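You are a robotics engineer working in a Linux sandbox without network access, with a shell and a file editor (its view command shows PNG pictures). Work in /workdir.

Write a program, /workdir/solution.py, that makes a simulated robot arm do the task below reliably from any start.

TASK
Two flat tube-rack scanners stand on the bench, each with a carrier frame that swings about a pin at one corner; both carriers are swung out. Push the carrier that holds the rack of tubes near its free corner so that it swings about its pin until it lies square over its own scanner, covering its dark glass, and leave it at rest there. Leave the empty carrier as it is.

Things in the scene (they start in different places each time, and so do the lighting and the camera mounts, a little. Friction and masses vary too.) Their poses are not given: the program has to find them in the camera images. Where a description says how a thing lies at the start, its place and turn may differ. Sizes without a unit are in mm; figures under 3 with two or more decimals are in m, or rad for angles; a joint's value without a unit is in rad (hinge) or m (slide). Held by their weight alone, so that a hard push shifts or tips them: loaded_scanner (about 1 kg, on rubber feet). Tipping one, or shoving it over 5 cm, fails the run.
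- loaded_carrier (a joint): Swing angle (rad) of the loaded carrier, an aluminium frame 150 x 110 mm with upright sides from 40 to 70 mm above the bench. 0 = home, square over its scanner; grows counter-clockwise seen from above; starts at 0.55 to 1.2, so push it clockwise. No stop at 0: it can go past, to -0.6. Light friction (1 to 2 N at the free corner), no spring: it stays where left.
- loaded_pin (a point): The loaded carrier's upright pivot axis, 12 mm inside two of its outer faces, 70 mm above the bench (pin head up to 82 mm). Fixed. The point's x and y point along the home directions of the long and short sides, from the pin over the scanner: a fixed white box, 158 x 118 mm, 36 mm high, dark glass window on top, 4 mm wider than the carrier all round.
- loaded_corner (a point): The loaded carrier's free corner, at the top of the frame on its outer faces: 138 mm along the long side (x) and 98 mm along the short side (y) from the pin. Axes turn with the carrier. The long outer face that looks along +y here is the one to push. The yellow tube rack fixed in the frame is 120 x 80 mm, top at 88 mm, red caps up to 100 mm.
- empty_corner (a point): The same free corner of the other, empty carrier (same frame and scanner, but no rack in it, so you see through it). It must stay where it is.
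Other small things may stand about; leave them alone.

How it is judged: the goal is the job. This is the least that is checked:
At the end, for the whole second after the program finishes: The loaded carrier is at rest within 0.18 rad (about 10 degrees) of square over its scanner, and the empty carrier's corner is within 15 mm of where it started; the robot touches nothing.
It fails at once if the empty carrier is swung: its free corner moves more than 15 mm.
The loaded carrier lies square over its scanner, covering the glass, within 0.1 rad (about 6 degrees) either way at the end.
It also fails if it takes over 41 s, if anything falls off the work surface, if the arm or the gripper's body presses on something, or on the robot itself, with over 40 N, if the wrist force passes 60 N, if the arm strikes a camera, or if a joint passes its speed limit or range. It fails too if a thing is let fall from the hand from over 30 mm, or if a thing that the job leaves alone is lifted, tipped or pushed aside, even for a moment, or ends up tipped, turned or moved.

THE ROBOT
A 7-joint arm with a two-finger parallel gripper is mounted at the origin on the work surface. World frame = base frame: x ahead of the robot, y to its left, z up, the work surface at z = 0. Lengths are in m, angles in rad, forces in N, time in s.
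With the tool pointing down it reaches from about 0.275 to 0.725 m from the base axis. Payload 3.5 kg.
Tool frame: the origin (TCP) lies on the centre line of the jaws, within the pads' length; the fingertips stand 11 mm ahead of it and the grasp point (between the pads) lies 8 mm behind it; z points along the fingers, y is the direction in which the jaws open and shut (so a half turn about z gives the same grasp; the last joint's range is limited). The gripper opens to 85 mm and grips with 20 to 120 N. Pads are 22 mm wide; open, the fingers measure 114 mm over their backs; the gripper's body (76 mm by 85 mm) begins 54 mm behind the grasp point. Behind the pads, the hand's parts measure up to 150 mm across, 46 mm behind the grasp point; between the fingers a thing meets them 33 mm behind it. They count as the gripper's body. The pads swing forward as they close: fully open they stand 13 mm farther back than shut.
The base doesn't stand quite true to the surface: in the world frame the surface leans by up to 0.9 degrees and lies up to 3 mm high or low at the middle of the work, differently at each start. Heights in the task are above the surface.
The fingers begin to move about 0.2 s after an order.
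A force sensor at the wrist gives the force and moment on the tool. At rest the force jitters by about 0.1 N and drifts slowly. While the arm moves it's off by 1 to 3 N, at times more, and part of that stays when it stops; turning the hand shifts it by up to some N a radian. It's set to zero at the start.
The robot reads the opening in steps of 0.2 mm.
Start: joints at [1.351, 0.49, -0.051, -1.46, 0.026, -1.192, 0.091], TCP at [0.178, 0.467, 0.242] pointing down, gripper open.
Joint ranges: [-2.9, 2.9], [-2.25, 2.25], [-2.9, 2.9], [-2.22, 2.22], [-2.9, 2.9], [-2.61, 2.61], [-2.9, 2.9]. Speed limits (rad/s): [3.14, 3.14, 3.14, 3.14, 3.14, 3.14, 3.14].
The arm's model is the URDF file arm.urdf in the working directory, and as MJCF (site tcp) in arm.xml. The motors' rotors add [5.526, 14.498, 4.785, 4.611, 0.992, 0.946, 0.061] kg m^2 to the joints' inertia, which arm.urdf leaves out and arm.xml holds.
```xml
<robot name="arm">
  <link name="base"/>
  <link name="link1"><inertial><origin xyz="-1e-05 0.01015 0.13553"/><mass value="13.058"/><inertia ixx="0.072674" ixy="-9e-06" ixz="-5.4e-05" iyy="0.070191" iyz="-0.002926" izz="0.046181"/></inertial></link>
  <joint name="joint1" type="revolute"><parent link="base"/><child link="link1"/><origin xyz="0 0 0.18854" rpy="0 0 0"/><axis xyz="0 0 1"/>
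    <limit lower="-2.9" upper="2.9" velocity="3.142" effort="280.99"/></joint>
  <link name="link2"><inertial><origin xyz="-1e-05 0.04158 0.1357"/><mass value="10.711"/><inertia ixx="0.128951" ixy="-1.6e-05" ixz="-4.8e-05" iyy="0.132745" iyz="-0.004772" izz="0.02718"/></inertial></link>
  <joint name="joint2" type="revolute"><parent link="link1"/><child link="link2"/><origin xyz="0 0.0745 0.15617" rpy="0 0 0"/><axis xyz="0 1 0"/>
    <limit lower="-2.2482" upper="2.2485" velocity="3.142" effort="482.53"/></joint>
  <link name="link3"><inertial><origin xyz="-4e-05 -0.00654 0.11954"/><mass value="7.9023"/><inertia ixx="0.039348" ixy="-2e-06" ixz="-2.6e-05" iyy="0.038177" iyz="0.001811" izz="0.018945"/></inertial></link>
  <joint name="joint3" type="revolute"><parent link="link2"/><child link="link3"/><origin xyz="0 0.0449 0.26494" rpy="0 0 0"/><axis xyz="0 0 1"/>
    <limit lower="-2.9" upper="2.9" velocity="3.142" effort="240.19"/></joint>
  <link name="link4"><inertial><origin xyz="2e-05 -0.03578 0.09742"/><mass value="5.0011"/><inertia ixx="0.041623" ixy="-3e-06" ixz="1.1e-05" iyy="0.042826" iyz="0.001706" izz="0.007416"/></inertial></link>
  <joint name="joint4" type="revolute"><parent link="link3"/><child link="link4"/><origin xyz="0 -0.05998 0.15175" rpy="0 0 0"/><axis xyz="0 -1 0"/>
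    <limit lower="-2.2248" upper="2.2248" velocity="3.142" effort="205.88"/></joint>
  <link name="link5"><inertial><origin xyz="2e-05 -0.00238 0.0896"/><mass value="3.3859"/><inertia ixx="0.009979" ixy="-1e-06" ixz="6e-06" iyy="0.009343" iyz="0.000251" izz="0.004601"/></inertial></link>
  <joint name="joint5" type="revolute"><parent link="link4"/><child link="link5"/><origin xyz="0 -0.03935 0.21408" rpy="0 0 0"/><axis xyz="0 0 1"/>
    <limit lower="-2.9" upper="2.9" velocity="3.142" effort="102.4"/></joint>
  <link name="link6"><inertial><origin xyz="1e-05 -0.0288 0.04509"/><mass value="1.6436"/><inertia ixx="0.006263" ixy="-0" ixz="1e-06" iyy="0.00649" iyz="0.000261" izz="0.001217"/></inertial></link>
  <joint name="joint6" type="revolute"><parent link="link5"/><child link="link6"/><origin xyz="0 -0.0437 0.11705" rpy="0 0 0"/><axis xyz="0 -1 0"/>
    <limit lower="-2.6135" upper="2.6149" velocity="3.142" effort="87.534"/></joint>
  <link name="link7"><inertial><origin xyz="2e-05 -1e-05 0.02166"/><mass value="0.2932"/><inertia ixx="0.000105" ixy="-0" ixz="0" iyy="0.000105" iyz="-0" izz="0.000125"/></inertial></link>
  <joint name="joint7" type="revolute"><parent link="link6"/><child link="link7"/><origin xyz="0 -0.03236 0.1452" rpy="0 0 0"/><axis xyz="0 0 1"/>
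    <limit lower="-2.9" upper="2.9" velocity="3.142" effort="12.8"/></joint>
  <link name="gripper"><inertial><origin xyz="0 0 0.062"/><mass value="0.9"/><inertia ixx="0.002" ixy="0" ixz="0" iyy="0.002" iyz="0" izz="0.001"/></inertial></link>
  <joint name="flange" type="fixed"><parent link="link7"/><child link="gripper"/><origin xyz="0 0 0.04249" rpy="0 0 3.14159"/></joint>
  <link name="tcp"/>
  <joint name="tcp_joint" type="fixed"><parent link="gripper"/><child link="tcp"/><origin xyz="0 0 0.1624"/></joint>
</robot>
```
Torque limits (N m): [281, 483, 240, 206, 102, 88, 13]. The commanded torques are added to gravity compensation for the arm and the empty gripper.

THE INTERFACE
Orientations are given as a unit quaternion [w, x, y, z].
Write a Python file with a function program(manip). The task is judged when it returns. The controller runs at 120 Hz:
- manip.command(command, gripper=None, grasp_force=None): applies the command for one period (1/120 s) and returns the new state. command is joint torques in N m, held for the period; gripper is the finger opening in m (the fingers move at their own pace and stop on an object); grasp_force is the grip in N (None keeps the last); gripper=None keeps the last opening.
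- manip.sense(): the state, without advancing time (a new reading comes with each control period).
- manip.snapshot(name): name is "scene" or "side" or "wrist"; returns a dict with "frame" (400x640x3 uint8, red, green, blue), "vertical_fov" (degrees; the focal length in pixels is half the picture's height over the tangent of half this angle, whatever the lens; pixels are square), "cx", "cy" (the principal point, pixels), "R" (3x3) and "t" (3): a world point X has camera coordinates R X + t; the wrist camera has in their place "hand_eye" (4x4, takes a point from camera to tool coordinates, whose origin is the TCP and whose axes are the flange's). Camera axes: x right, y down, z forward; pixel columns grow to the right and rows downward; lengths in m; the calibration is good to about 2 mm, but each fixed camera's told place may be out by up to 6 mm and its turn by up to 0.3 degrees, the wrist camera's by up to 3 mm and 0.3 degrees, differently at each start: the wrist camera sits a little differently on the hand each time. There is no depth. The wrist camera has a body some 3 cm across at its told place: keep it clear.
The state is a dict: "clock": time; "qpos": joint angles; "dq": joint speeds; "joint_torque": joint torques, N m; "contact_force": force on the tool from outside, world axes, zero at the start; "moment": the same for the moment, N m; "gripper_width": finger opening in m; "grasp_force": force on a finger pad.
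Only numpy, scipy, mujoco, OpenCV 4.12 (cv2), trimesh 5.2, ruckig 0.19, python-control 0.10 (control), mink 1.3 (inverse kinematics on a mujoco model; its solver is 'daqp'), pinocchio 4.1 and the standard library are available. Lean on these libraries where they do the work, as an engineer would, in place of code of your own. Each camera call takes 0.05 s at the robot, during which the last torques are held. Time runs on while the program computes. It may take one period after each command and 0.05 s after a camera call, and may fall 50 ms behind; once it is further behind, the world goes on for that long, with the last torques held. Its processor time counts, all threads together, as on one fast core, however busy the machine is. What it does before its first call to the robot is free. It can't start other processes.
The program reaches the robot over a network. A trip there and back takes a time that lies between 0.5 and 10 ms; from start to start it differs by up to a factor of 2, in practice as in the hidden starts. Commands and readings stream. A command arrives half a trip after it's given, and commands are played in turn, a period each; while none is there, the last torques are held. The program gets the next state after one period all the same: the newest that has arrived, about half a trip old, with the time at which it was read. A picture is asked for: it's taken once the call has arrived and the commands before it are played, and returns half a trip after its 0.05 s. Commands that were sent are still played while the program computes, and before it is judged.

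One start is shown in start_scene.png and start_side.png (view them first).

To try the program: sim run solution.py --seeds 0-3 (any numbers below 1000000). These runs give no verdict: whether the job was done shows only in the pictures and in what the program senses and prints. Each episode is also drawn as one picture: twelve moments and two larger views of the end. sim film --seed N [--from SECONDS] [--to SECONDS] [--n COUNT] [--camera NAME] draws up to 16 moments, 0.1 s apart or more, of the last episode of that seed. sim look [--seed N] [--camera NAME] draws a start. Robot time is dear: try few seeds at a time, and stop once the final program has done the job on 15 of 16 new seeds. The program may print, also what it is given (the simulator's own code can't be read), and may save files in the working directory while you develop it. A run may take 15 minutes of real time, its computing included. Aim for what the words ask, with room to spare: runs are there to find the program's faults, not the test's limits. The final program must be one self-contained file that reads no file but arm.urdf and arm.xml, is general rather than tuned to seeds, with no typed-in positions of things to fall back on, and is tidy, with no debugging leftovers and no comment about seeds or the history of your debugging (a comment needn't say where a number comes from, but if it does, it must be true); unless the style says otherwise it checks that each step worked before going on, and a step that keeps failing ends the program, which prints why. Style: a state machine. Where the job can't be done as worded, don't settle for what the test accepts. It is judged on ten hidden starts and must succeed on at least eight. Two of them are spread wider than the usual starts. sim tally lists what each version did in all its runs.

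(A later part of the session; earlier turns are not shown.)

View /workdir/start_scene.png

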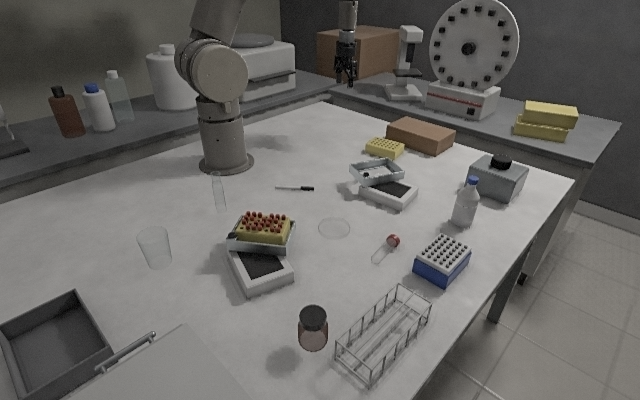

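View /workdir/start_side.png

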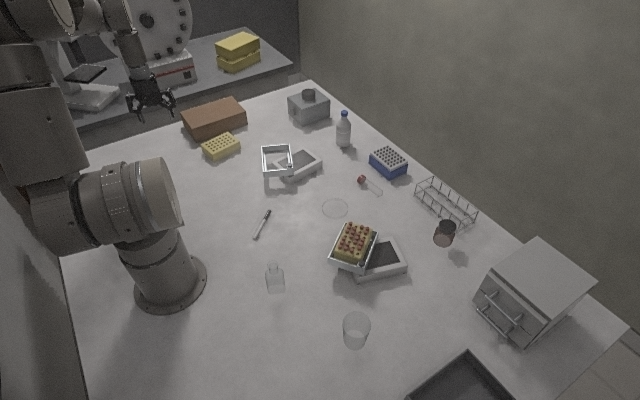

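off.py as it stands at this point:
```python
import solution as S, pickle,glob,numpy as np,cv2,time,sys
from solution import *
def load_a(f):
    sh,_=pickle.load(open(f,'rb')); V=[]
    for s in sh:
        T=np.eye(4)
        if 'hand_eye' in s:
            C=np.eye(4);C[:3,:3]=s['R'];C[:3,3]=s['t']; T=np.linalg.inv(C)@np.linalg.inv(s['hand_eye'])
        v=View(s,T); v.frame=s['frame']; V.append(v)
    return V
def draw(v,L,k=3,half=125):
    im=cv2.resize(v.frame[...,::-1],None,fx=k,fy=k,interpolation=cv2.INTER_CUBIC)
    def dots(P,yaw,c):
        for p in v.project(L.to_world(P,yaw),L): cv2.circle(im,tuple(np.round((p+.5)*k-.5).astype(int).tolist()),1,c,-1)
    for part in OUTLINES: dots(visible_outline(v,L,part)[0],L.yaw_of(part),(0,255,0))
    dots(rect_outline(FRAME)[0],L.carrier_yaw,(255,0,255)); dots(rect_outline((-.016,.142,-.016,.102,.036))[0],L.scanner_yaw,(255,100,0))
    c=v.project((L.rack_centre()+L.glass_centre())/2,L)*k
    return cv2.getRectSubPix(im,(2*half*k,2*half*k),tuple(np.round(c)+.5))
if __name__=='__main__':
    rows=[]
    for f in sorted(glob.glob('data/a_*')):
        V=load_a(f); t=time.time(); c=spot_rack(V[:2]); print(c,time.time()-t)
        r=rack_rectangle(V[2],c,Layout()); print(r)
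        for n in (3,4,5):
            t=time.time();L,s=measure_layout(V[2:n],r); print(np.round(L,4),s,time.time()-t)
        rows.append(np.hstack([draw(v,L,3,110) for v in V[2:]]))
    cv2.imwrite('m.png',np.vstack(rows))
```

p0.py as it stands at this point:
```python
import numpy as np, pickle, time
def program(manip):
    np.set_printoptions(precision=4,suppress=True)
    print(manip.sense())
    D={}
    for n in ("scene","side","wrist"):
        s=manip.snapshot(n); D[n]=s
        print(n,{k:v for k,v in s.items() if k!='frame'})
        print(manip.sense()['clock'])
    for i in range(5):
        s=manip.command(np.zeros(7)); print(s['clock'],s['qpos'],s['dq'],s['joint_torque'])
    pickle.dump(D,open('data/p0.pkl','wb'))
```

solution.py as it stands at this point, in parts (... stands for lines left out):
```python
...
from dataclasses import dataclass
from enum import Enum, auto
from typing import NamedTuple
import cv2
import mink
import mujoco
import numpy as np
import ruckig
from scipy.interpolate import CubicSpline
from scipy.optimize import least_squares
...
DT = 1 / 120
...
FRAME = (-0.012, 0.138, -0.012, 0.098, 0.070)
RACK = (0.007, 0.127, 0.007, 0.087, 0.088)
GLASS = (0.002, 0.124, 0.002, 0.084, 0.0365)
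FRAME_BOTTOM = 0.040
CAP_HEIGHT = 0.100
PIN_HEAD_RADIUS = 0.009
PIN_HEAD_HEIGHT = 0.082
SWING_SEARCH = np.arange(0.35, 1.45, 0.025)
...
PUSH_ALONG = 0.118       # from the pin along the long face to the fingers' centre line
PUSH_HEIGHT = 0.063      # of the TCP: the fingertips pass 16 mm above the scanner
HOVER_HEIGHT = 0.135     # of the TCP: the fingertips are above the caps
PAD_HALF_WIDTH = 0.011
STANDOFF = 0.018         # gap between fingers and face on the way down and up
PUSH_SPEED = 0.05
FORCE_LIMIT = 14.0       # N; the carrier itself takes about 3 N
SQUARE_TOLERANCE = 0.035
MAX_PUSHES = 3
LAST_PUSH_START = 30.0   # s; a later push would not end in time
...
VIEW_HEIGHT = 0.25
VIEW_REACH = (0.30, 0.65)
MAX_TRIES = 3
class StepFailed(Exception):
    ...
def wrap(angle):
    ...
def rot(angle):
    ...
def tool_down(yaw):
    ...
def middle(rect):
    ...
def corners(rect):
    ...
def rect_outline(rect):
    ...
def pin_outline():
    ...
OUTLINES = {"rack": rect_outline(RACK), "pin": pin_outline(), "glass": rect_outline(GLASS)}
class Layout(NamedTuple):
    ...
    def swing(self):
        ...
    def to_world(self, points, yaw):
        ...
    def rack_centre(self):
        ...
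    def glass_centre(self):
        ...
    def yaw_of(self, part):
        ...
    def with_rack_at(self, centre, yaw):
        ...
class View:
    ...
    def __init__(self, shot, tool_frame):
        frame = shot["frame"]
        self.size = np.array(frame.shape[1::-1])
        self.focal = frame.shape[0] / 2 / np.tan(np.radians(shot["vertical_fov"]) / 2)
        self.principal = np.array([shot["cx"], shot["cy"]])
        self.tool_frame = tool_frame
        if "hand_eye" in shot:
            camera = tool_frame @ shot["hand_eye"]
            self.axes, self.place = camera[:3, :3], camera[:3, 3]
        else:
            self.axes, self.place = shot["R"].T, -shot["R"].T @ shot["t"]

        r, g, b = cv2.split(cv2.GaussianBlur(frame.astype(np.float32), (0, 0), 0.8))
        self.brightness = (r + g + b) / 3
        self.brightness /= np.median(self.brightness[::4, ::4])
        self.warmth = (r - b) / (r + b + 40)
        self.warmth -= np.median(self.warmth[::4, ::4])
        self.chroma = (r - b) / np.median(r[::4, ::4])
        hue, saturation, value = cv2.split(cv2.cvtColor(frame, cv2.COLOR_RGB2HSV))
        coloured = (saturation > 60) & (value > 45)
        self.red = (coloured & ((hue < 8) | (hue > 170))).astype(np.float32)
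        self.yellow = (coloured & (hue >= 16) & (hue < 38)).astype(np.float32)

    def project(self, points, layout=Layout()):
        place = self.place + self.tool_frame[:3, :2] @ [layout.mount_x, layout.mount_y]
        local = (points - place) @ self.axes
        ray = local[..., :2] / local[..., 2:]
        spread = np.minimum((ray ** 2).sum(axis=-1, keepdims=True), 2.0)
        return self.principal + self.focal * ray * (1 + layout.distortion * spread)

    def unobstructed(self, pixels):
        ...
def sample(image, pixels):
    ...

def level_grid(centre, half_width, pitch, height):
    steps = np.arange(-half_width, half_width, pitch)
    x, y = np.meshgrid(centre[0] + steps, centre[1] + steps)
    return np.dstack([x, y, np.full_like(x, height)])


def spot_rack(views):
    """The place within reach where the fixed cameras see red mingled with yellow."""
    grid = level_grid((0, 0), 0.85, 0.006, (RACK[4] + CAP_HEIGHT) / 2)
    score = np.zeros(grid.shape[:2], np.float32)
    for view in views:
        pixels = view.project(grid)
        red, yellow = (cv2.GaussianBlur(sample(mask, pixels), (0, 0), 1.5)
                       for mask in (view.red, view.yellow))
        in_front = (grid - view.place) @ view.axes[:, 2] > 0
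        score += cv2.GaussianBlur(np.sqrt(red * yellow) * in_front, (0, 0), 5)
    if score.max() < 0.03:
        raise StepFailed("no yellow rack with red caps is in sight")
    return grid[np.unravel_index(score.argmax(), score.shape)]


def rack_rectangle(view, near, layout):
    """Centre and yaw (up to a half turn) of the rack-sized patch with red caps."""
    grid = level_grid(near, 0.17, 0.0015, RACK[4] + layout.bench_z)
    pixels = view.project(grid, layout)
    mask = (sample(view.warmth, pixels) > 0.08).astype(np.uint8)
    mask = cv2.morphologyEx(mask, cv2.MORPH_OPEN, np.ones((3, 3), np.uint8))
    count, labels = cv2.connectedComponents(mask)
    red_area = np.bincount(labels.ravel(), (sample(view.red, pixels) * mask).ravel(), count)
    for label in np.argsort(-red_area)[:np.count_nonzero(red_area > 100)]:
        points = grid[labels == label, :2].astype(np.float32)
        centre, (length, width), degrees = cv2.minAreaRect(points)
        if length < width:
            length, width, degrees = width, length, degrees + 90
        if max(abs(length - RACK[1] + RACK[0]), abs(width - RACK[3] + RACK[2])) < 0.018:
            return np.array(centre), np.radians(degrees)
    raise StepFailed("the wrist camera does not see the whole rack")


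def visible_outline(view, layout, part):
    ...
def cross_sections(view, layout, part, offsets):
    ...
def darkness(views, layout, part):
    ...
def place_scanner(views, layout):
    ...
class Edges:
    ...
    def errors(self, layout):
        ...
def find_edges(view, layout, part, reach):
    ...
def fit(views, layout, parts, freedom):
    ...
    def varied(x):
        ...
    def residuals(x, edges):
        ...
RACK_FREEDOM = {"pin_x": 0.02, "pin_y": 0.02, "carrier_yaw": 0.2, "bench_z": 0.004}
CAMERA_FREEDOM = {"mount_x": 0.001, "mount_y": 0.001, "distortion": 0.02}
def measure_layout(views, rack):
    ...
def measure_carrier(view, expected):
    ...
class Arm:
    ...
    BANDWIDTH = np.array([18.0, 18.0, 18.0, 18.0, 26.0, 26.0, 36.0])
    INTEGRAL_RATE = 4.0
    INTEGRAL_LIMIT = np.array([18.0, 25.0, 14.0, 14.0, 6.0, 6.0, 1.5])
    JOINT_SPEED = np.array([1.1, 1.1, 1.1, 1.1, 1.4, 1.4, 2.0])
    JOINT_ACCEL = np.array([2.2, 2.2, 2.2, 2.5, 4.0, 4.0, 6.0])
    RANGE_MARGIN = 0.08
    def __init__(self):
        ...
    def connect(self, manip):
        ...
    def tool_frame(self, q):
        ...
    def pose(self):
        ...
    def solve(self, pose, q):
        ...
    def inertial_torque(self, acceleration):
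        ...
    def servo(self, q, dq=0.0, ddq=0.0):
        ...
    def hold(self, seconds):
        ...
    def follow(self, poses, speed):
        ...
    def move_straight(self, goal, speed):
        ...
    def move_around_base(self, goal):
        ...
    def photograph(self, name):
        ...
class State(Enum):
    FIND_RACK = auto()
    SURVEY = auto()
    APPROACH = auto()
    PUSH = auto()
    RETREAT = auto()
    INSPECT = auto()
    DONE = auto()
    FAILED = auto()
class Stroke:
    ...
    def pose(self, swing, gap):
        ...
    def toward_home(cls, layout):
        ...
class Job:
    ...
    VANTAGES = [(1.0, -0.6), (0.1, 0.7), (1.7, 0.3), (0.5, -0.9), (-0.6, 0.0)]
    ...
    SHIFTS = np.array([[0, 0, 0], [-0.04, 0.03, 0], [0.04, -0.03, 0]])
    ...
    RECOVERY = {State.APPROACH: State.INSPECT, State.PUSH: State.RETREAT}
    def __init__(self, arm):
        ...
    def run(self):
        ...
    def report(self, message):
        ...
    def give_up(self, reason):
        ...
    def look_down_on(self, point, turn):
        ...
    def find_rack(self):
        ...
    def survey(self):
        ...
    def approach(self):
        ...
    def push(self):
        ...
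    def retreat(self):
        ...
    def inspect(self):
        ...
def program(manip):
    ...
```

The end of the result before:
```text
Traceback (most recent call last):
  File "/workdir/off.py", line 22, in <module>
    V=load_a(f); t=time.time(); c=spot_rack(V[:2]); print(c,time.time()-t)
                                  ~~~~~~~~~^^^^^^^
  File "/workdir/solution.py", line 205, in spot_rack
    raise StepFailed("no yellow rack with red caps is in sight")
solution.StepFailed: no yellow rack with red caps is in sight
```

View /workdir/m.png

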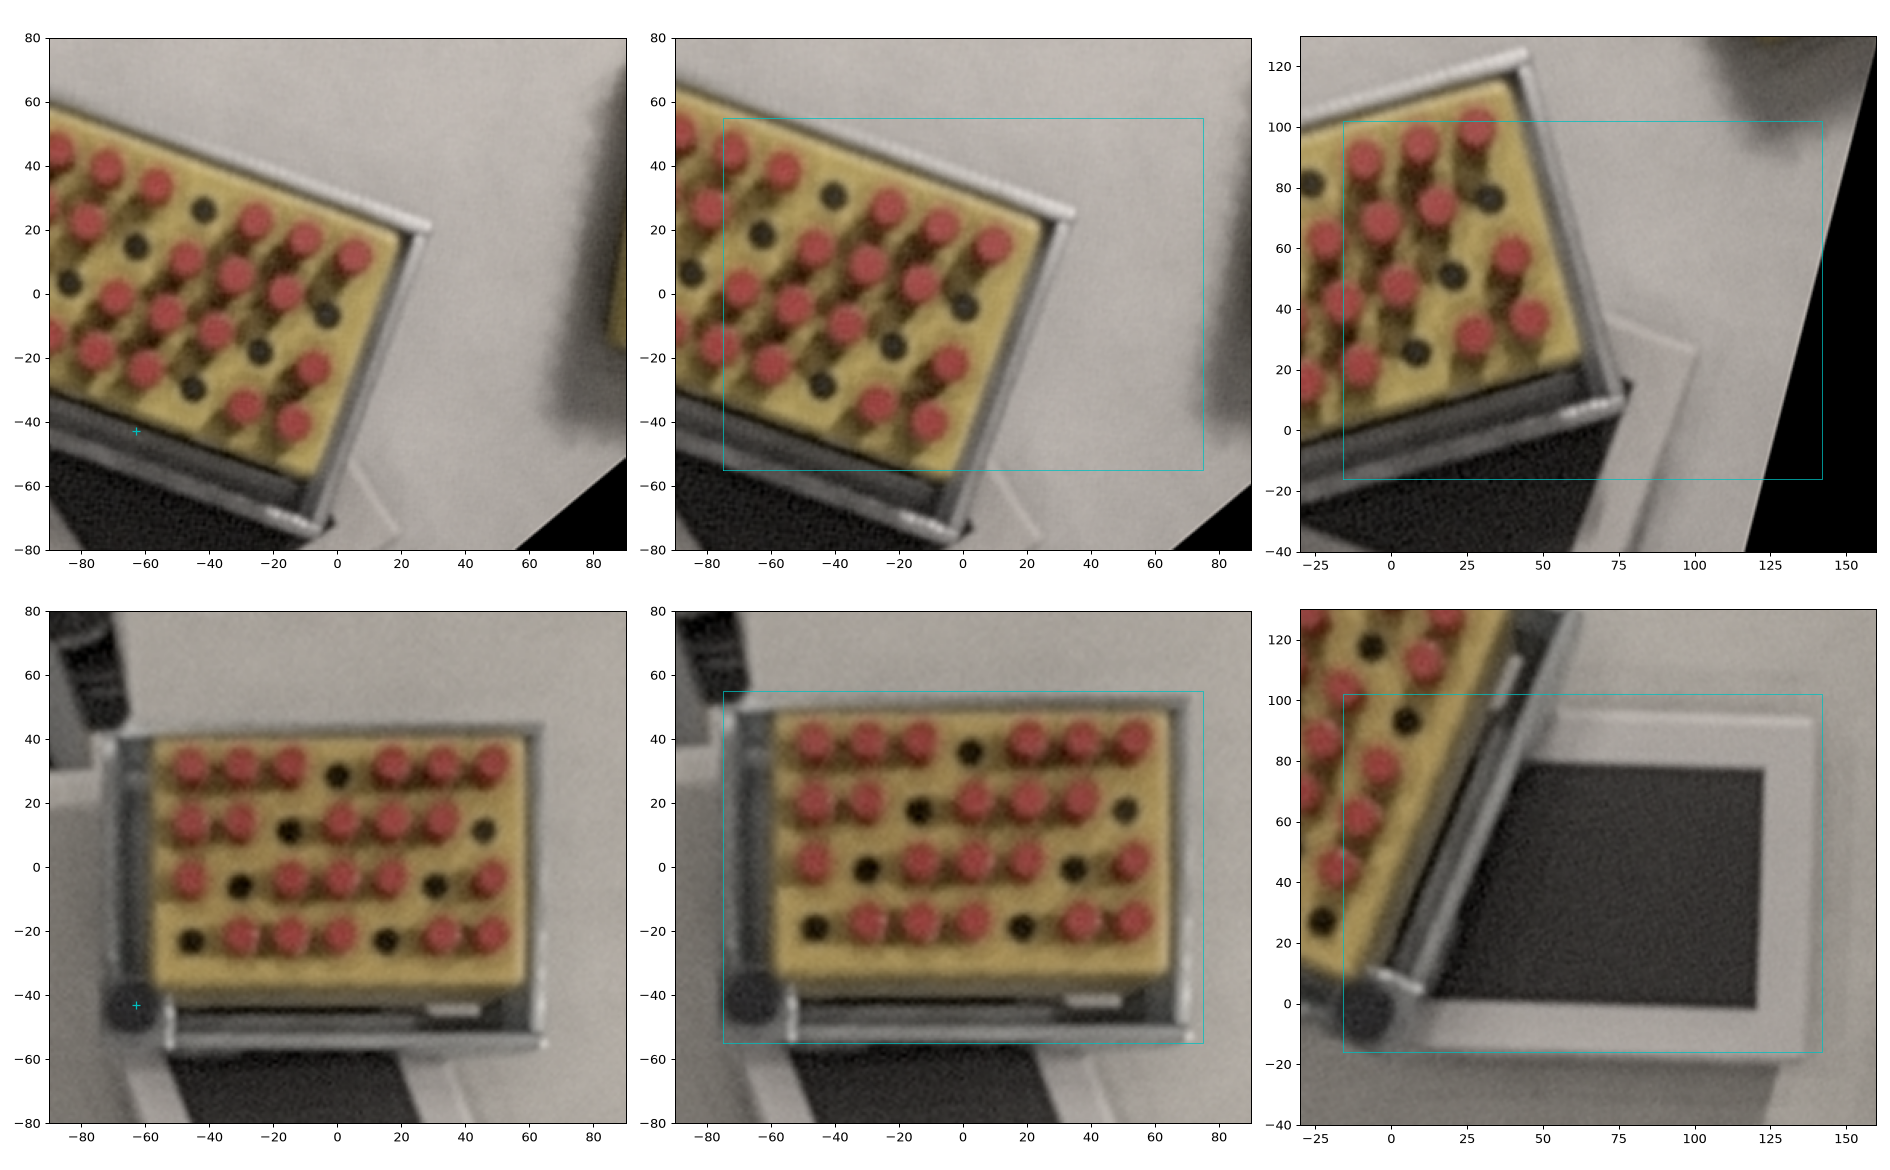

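```bash
cd /workdir; cat > t.py <<'E'
from off import *
rows=[]
for f,c in zip(sorted(glob.glob('data/a_*')),([.45,.27,.09],[.56,-.315,.09])):
    V=load_a(f); r=[]
    for v in V[:2]:
        p=tuple(np.round(v.project(np.array(c)))+.5)
        for im in (v.frame[...,::-1].copy(),(np.dstack([v.red*0,v.yellow,v.red])*255).astype(np.uint8)):
            r.append(cv2.resize(cv2.getRectSubPix(im,(90,90),p),None,fx=5,fy=5,interpolation=0))
    rows.append(np.hstack(r))
cv2.imwrite('m.png',np.vstack(rows))
E
python t.py
```

View /workdir/m.png

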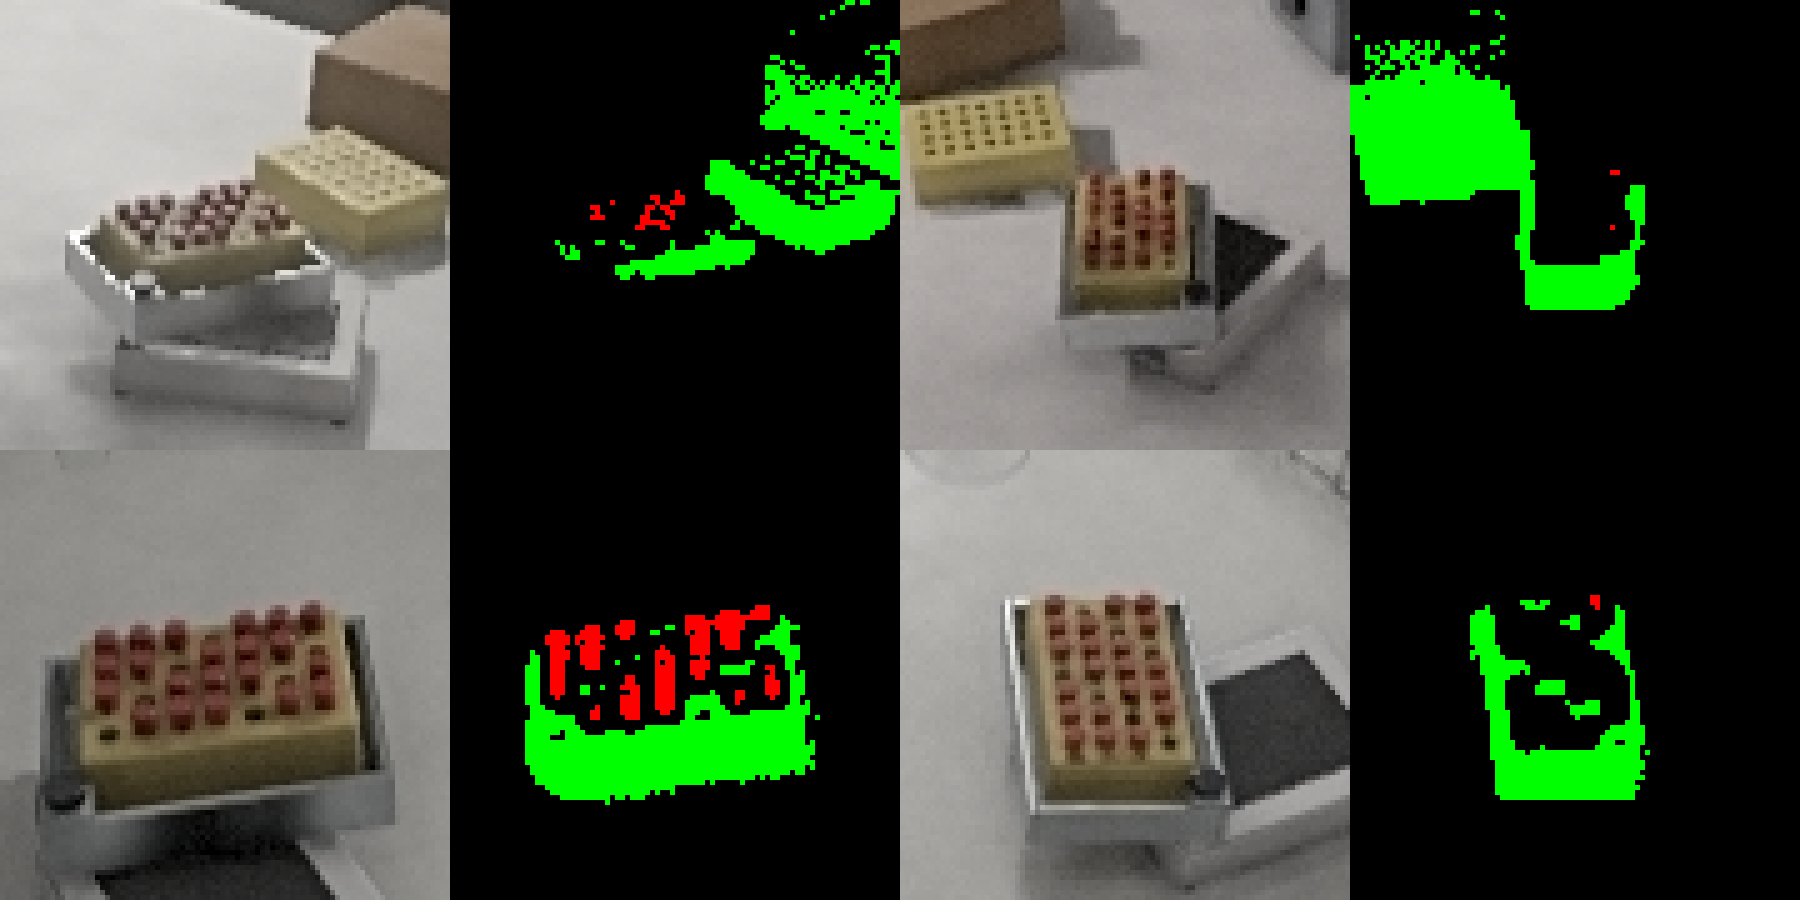

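```bash
cd /workdir; python - <<'E'
s=open('solution.py').read()
a=s.index("        r, g, b = cv2.split(cv2.Gaussian"); b=s.index("    def project(")
s=s[:a]+'''        # Most of any picture is grey, so the median colour sets white balance and exposure.
        balanced = frame / np.maximum(np.median(frame[::4, ::4], axis=(0, 1)), 1).astype(np.float32)
        r, g, b = cv2.split(cv2.GaussianBlur(balanced, (0, 0), 0.7))
        self.brightness = (r + g + b) / 3
        self.chroma = r - b
        self.warmth = self.chroma / (r + b + 0.3)
        self.redness = (r - g) / (r + g + 0.3)

'''+s[b:]
a=s.index("def spot_rack"); b=s.index("def rack_rectangle")
s=s[:a]+'''def cap_likeness(view):
    """High where the picture is both reddish and speckled, as a field of caps is from afar."""
    level = np.log(view.brightness + 0.1)
    speckle = cv2.morphologyEx(level, cv2.MORPH_BLACKHAT, np.ones((5, 5), np.uint8))
    speckle = cv2.GaussianBlur(speckle, (0, 0), 1.5)
    return np.clip((view.redness - 0.04) / 0.06, 0, 1) * np.clip((speckle - 0.03) / 0.05, 0, 1)


def spot_rack(views):
    """The place at cap height where all the fixed cameras see a field of red caps."""
    grid = level_grid((0, 0), 0.85, 0.006, CAP_HEIGHT)
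    score = np.ones(grid.shape[:2])
    for view in views:
        in_front = (grid - view.place) @ view.axes[:, 2] > 0
        score *= cv2.GaussianBlur(sample(cap_likeness(view), view.project(grid)) * in_front, (0, 0), 5)
    if score.max() ** (1 / len(views)) < 0.05:
        raise StepFailed("no rack with red caps is in sight")
    return grid[np.unravel_index(score.argmax(), score.shape)]


'''+s[b:]
s=s.replace("(sample(view.red, pixels) * mask).ravel()","((sample(view.redness, pixels) > 0.15) * mask).ravel()")
open('solution.py','w').write(s)
E
for s in $(seq 7 26); do sim look --seed $s --camera scene; sim look --seed $s --camera side; done | tail -1
cat > t.py <<'E'
from off import *
import os,re
D=pickle.load(open('data/p0.pkl','rb'))
F=sorted(glob.glob('pics/look_*'),key=lambda f:int(re.findall(r'\d+',f)[0])); del F[12]
T=[]
for k in range(len(F)//2):
    out=[]
    for n,f in zip(('scene','side'),F[2*k:]):
        im=cv2.imread(f); v=View(dict(D[n],frame=im[...,::-1].copy()),np.eye(4))
        g=level_grid((0,0),.85,.006,.1); sc=cv2.GaussianBlur(sample(cap_likeness(v),v.project(g)),(0,0),5)
        p=g[np.unravel_index(sc.argmax(),sc.shape)]; out+=[p[:2].round(2),round(float(sc.max()),2),round(float(sc[np.linalg.norm(g-p,axis=2)>.12].max()),2)]
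    t=im[70:330,190:510].copy(); cv2.putText(t,str(k+1),(5,250),0,.7,(0,0,255),2); T.append(t)
    print(k+1,*out)
cv2.imwrite('l.png',np.vstack([np.hstack(T[2+6*i:8+6*i]) for i in range(4)]))
E
python t.py; python off.py
```

View /workdir/m.png

View /workdir/l.png

```text
picture: /workdir/pics/look_53.png
1 [ 0.61 -0.23] 0.65 0.16 [ 0.59 -0.23] 0.59 0.2
2 [0.56 0.15] 0.7 0.28 [0.56 0.15] 0.6 0.24
3 [ 0.49 -0.24] 0.72 0.43 [ 0.49 -0.26] 0.69 0.33
4 [0.66 0.09] 0.61 0.13 [0.66 0.11] 0.55 0.1
5 [ 0.56 -0.32] 0.67 0.35 [ 0.55 -0.32] 0.63 0.3
6 [-0.85 -0.31] 0.35 0.25 [0.46 0.25] 0.68 0.25
7 [ 0.57 -0.14] 0.66 0.14 [ 0.58 -0.14] 0.57 0.16
8 [0.6  0.35] 0.4 0.11 [0.55 0.33] 0.57 0.1
9 [ 0.6  -0.27] 0.67 0.33 [ 0.55 -0.25] 0.56 0.09
10 [0.42 0.17] 0.5 0.06 [0.46 0.16] 0.29 0.09
11 [0.49 0.18] 0.6 0.28 [-0.23  0.57] 0.12 0.1
12 [ 0.58 -0.27] 0.64 0.25 [ 0.55 -0.27] 0.5 0.29
13 [ 0.5  -0.15] 0.67 0.24 [ 0.46 -0.17] 0.5 0.23
14 [ 0.42 -0.32] 0.65 0.15 [ 0.42 -0.32] 0.66 0.26
15 [0.52 0.3 ] 0.67 0.22 [0.5 0.3] 0.54 0.19
16 [ 0.43 -0.27] 0.65 0.18 [ 0.42 -0.24] 0.53 0.19
17 [0.55 0.16] 0.5 0.27 [0.53 0.18] 0.66 0.15
18 [ 0.57 -0.2 ] 0.58 0.3 [ 0.55 -0.2 ] 0.51 0.21
19 [ 0.6  -0.24] 0.65 0.27 [ 0.58 -0.26] 0.65 0.27
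20 [ 0.46 -0.23] 0.67 0.17 [ 0.46 -0.22] 0.61 0.16
21 [0.5  0.28] 0.76 0.27 [0.51 0.25] 0.65 0.2
22 [-0.47 -0.32] 0.25 0.24 [ 0.54 -0.2 ] 0.52 0.07
23 [0.53 0.29] 0.57 0.29 [0.5 0.3] 0.65 0.26
24 [ 0.46 -0.27] 0.66 0.26 [ 0.46 -0.26] 0.6 0.28
25 [0.58 0.1 ] 0.75 0.24 [0.52 0.09] 0.27 0.08
26 [0.45 0.06] 0.64 0.3 [0.77 0.66] 0.28 0.24
[0.452 0.26  0.1  ] 0.014644861221313477
(array([0.44515064, 0.25366634]), np.float64(1.1263770588301796))
[ 0.4588  0.1723  0.0023  1.1265  0.5092  0.     -0.      0.0158] {'rack': np.int64(116), 'pin': np.int64(14), 'glass': np.int64(41)} 0.04378771781921387
[ 0.4589  0.1727  0.0044  1.1311  0.5085 -0.      0.     -0.0054] {'rack': np.int64(188), 'pin': np.int64(27), 'glass': np.int64(87)} 0.07348918914794922
[4.5880e-01 1.7250e-01 4.2000e-03 1.1274e+00 5.1000e-01 0.0000e+00
 0.0000e+00 2.0000e-04] {'rack': np.int64(199), 'pin': np.int64(28), 'glass': np.int64(136)} 0.10408425331115723
[ 0.56  -0.316  0.1  ] 0.012137889862060547
(array([ 0.55737859, -0.31556845]), np.float64(0.9539952354222309))
[ 0.5578 -0.3966 -0.0098  0.966  -0.2215 -0.      0.      0.0025] {'rack': np.int64(120), 'pin': np.int64(13), 'glass': np.int64(54)} 0.04190778732299805
[ 0.5578 -0.3962 -0.0086  0.9633 -0.2195 -0.      0.      0.002 ] {'rack': np.int64(161), 'pin': np.int64(27), 'glass': np.int64(121)} 0.06485939025878906
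[ 0.5581 -0.3961 -0.0071  0.9641 -0.2272 -0.      0.     -0.0235] {'rack': np.int64(207), 'pin': np.int64(40), 'glass': np.int64(194)} 0.09652256965637207
```

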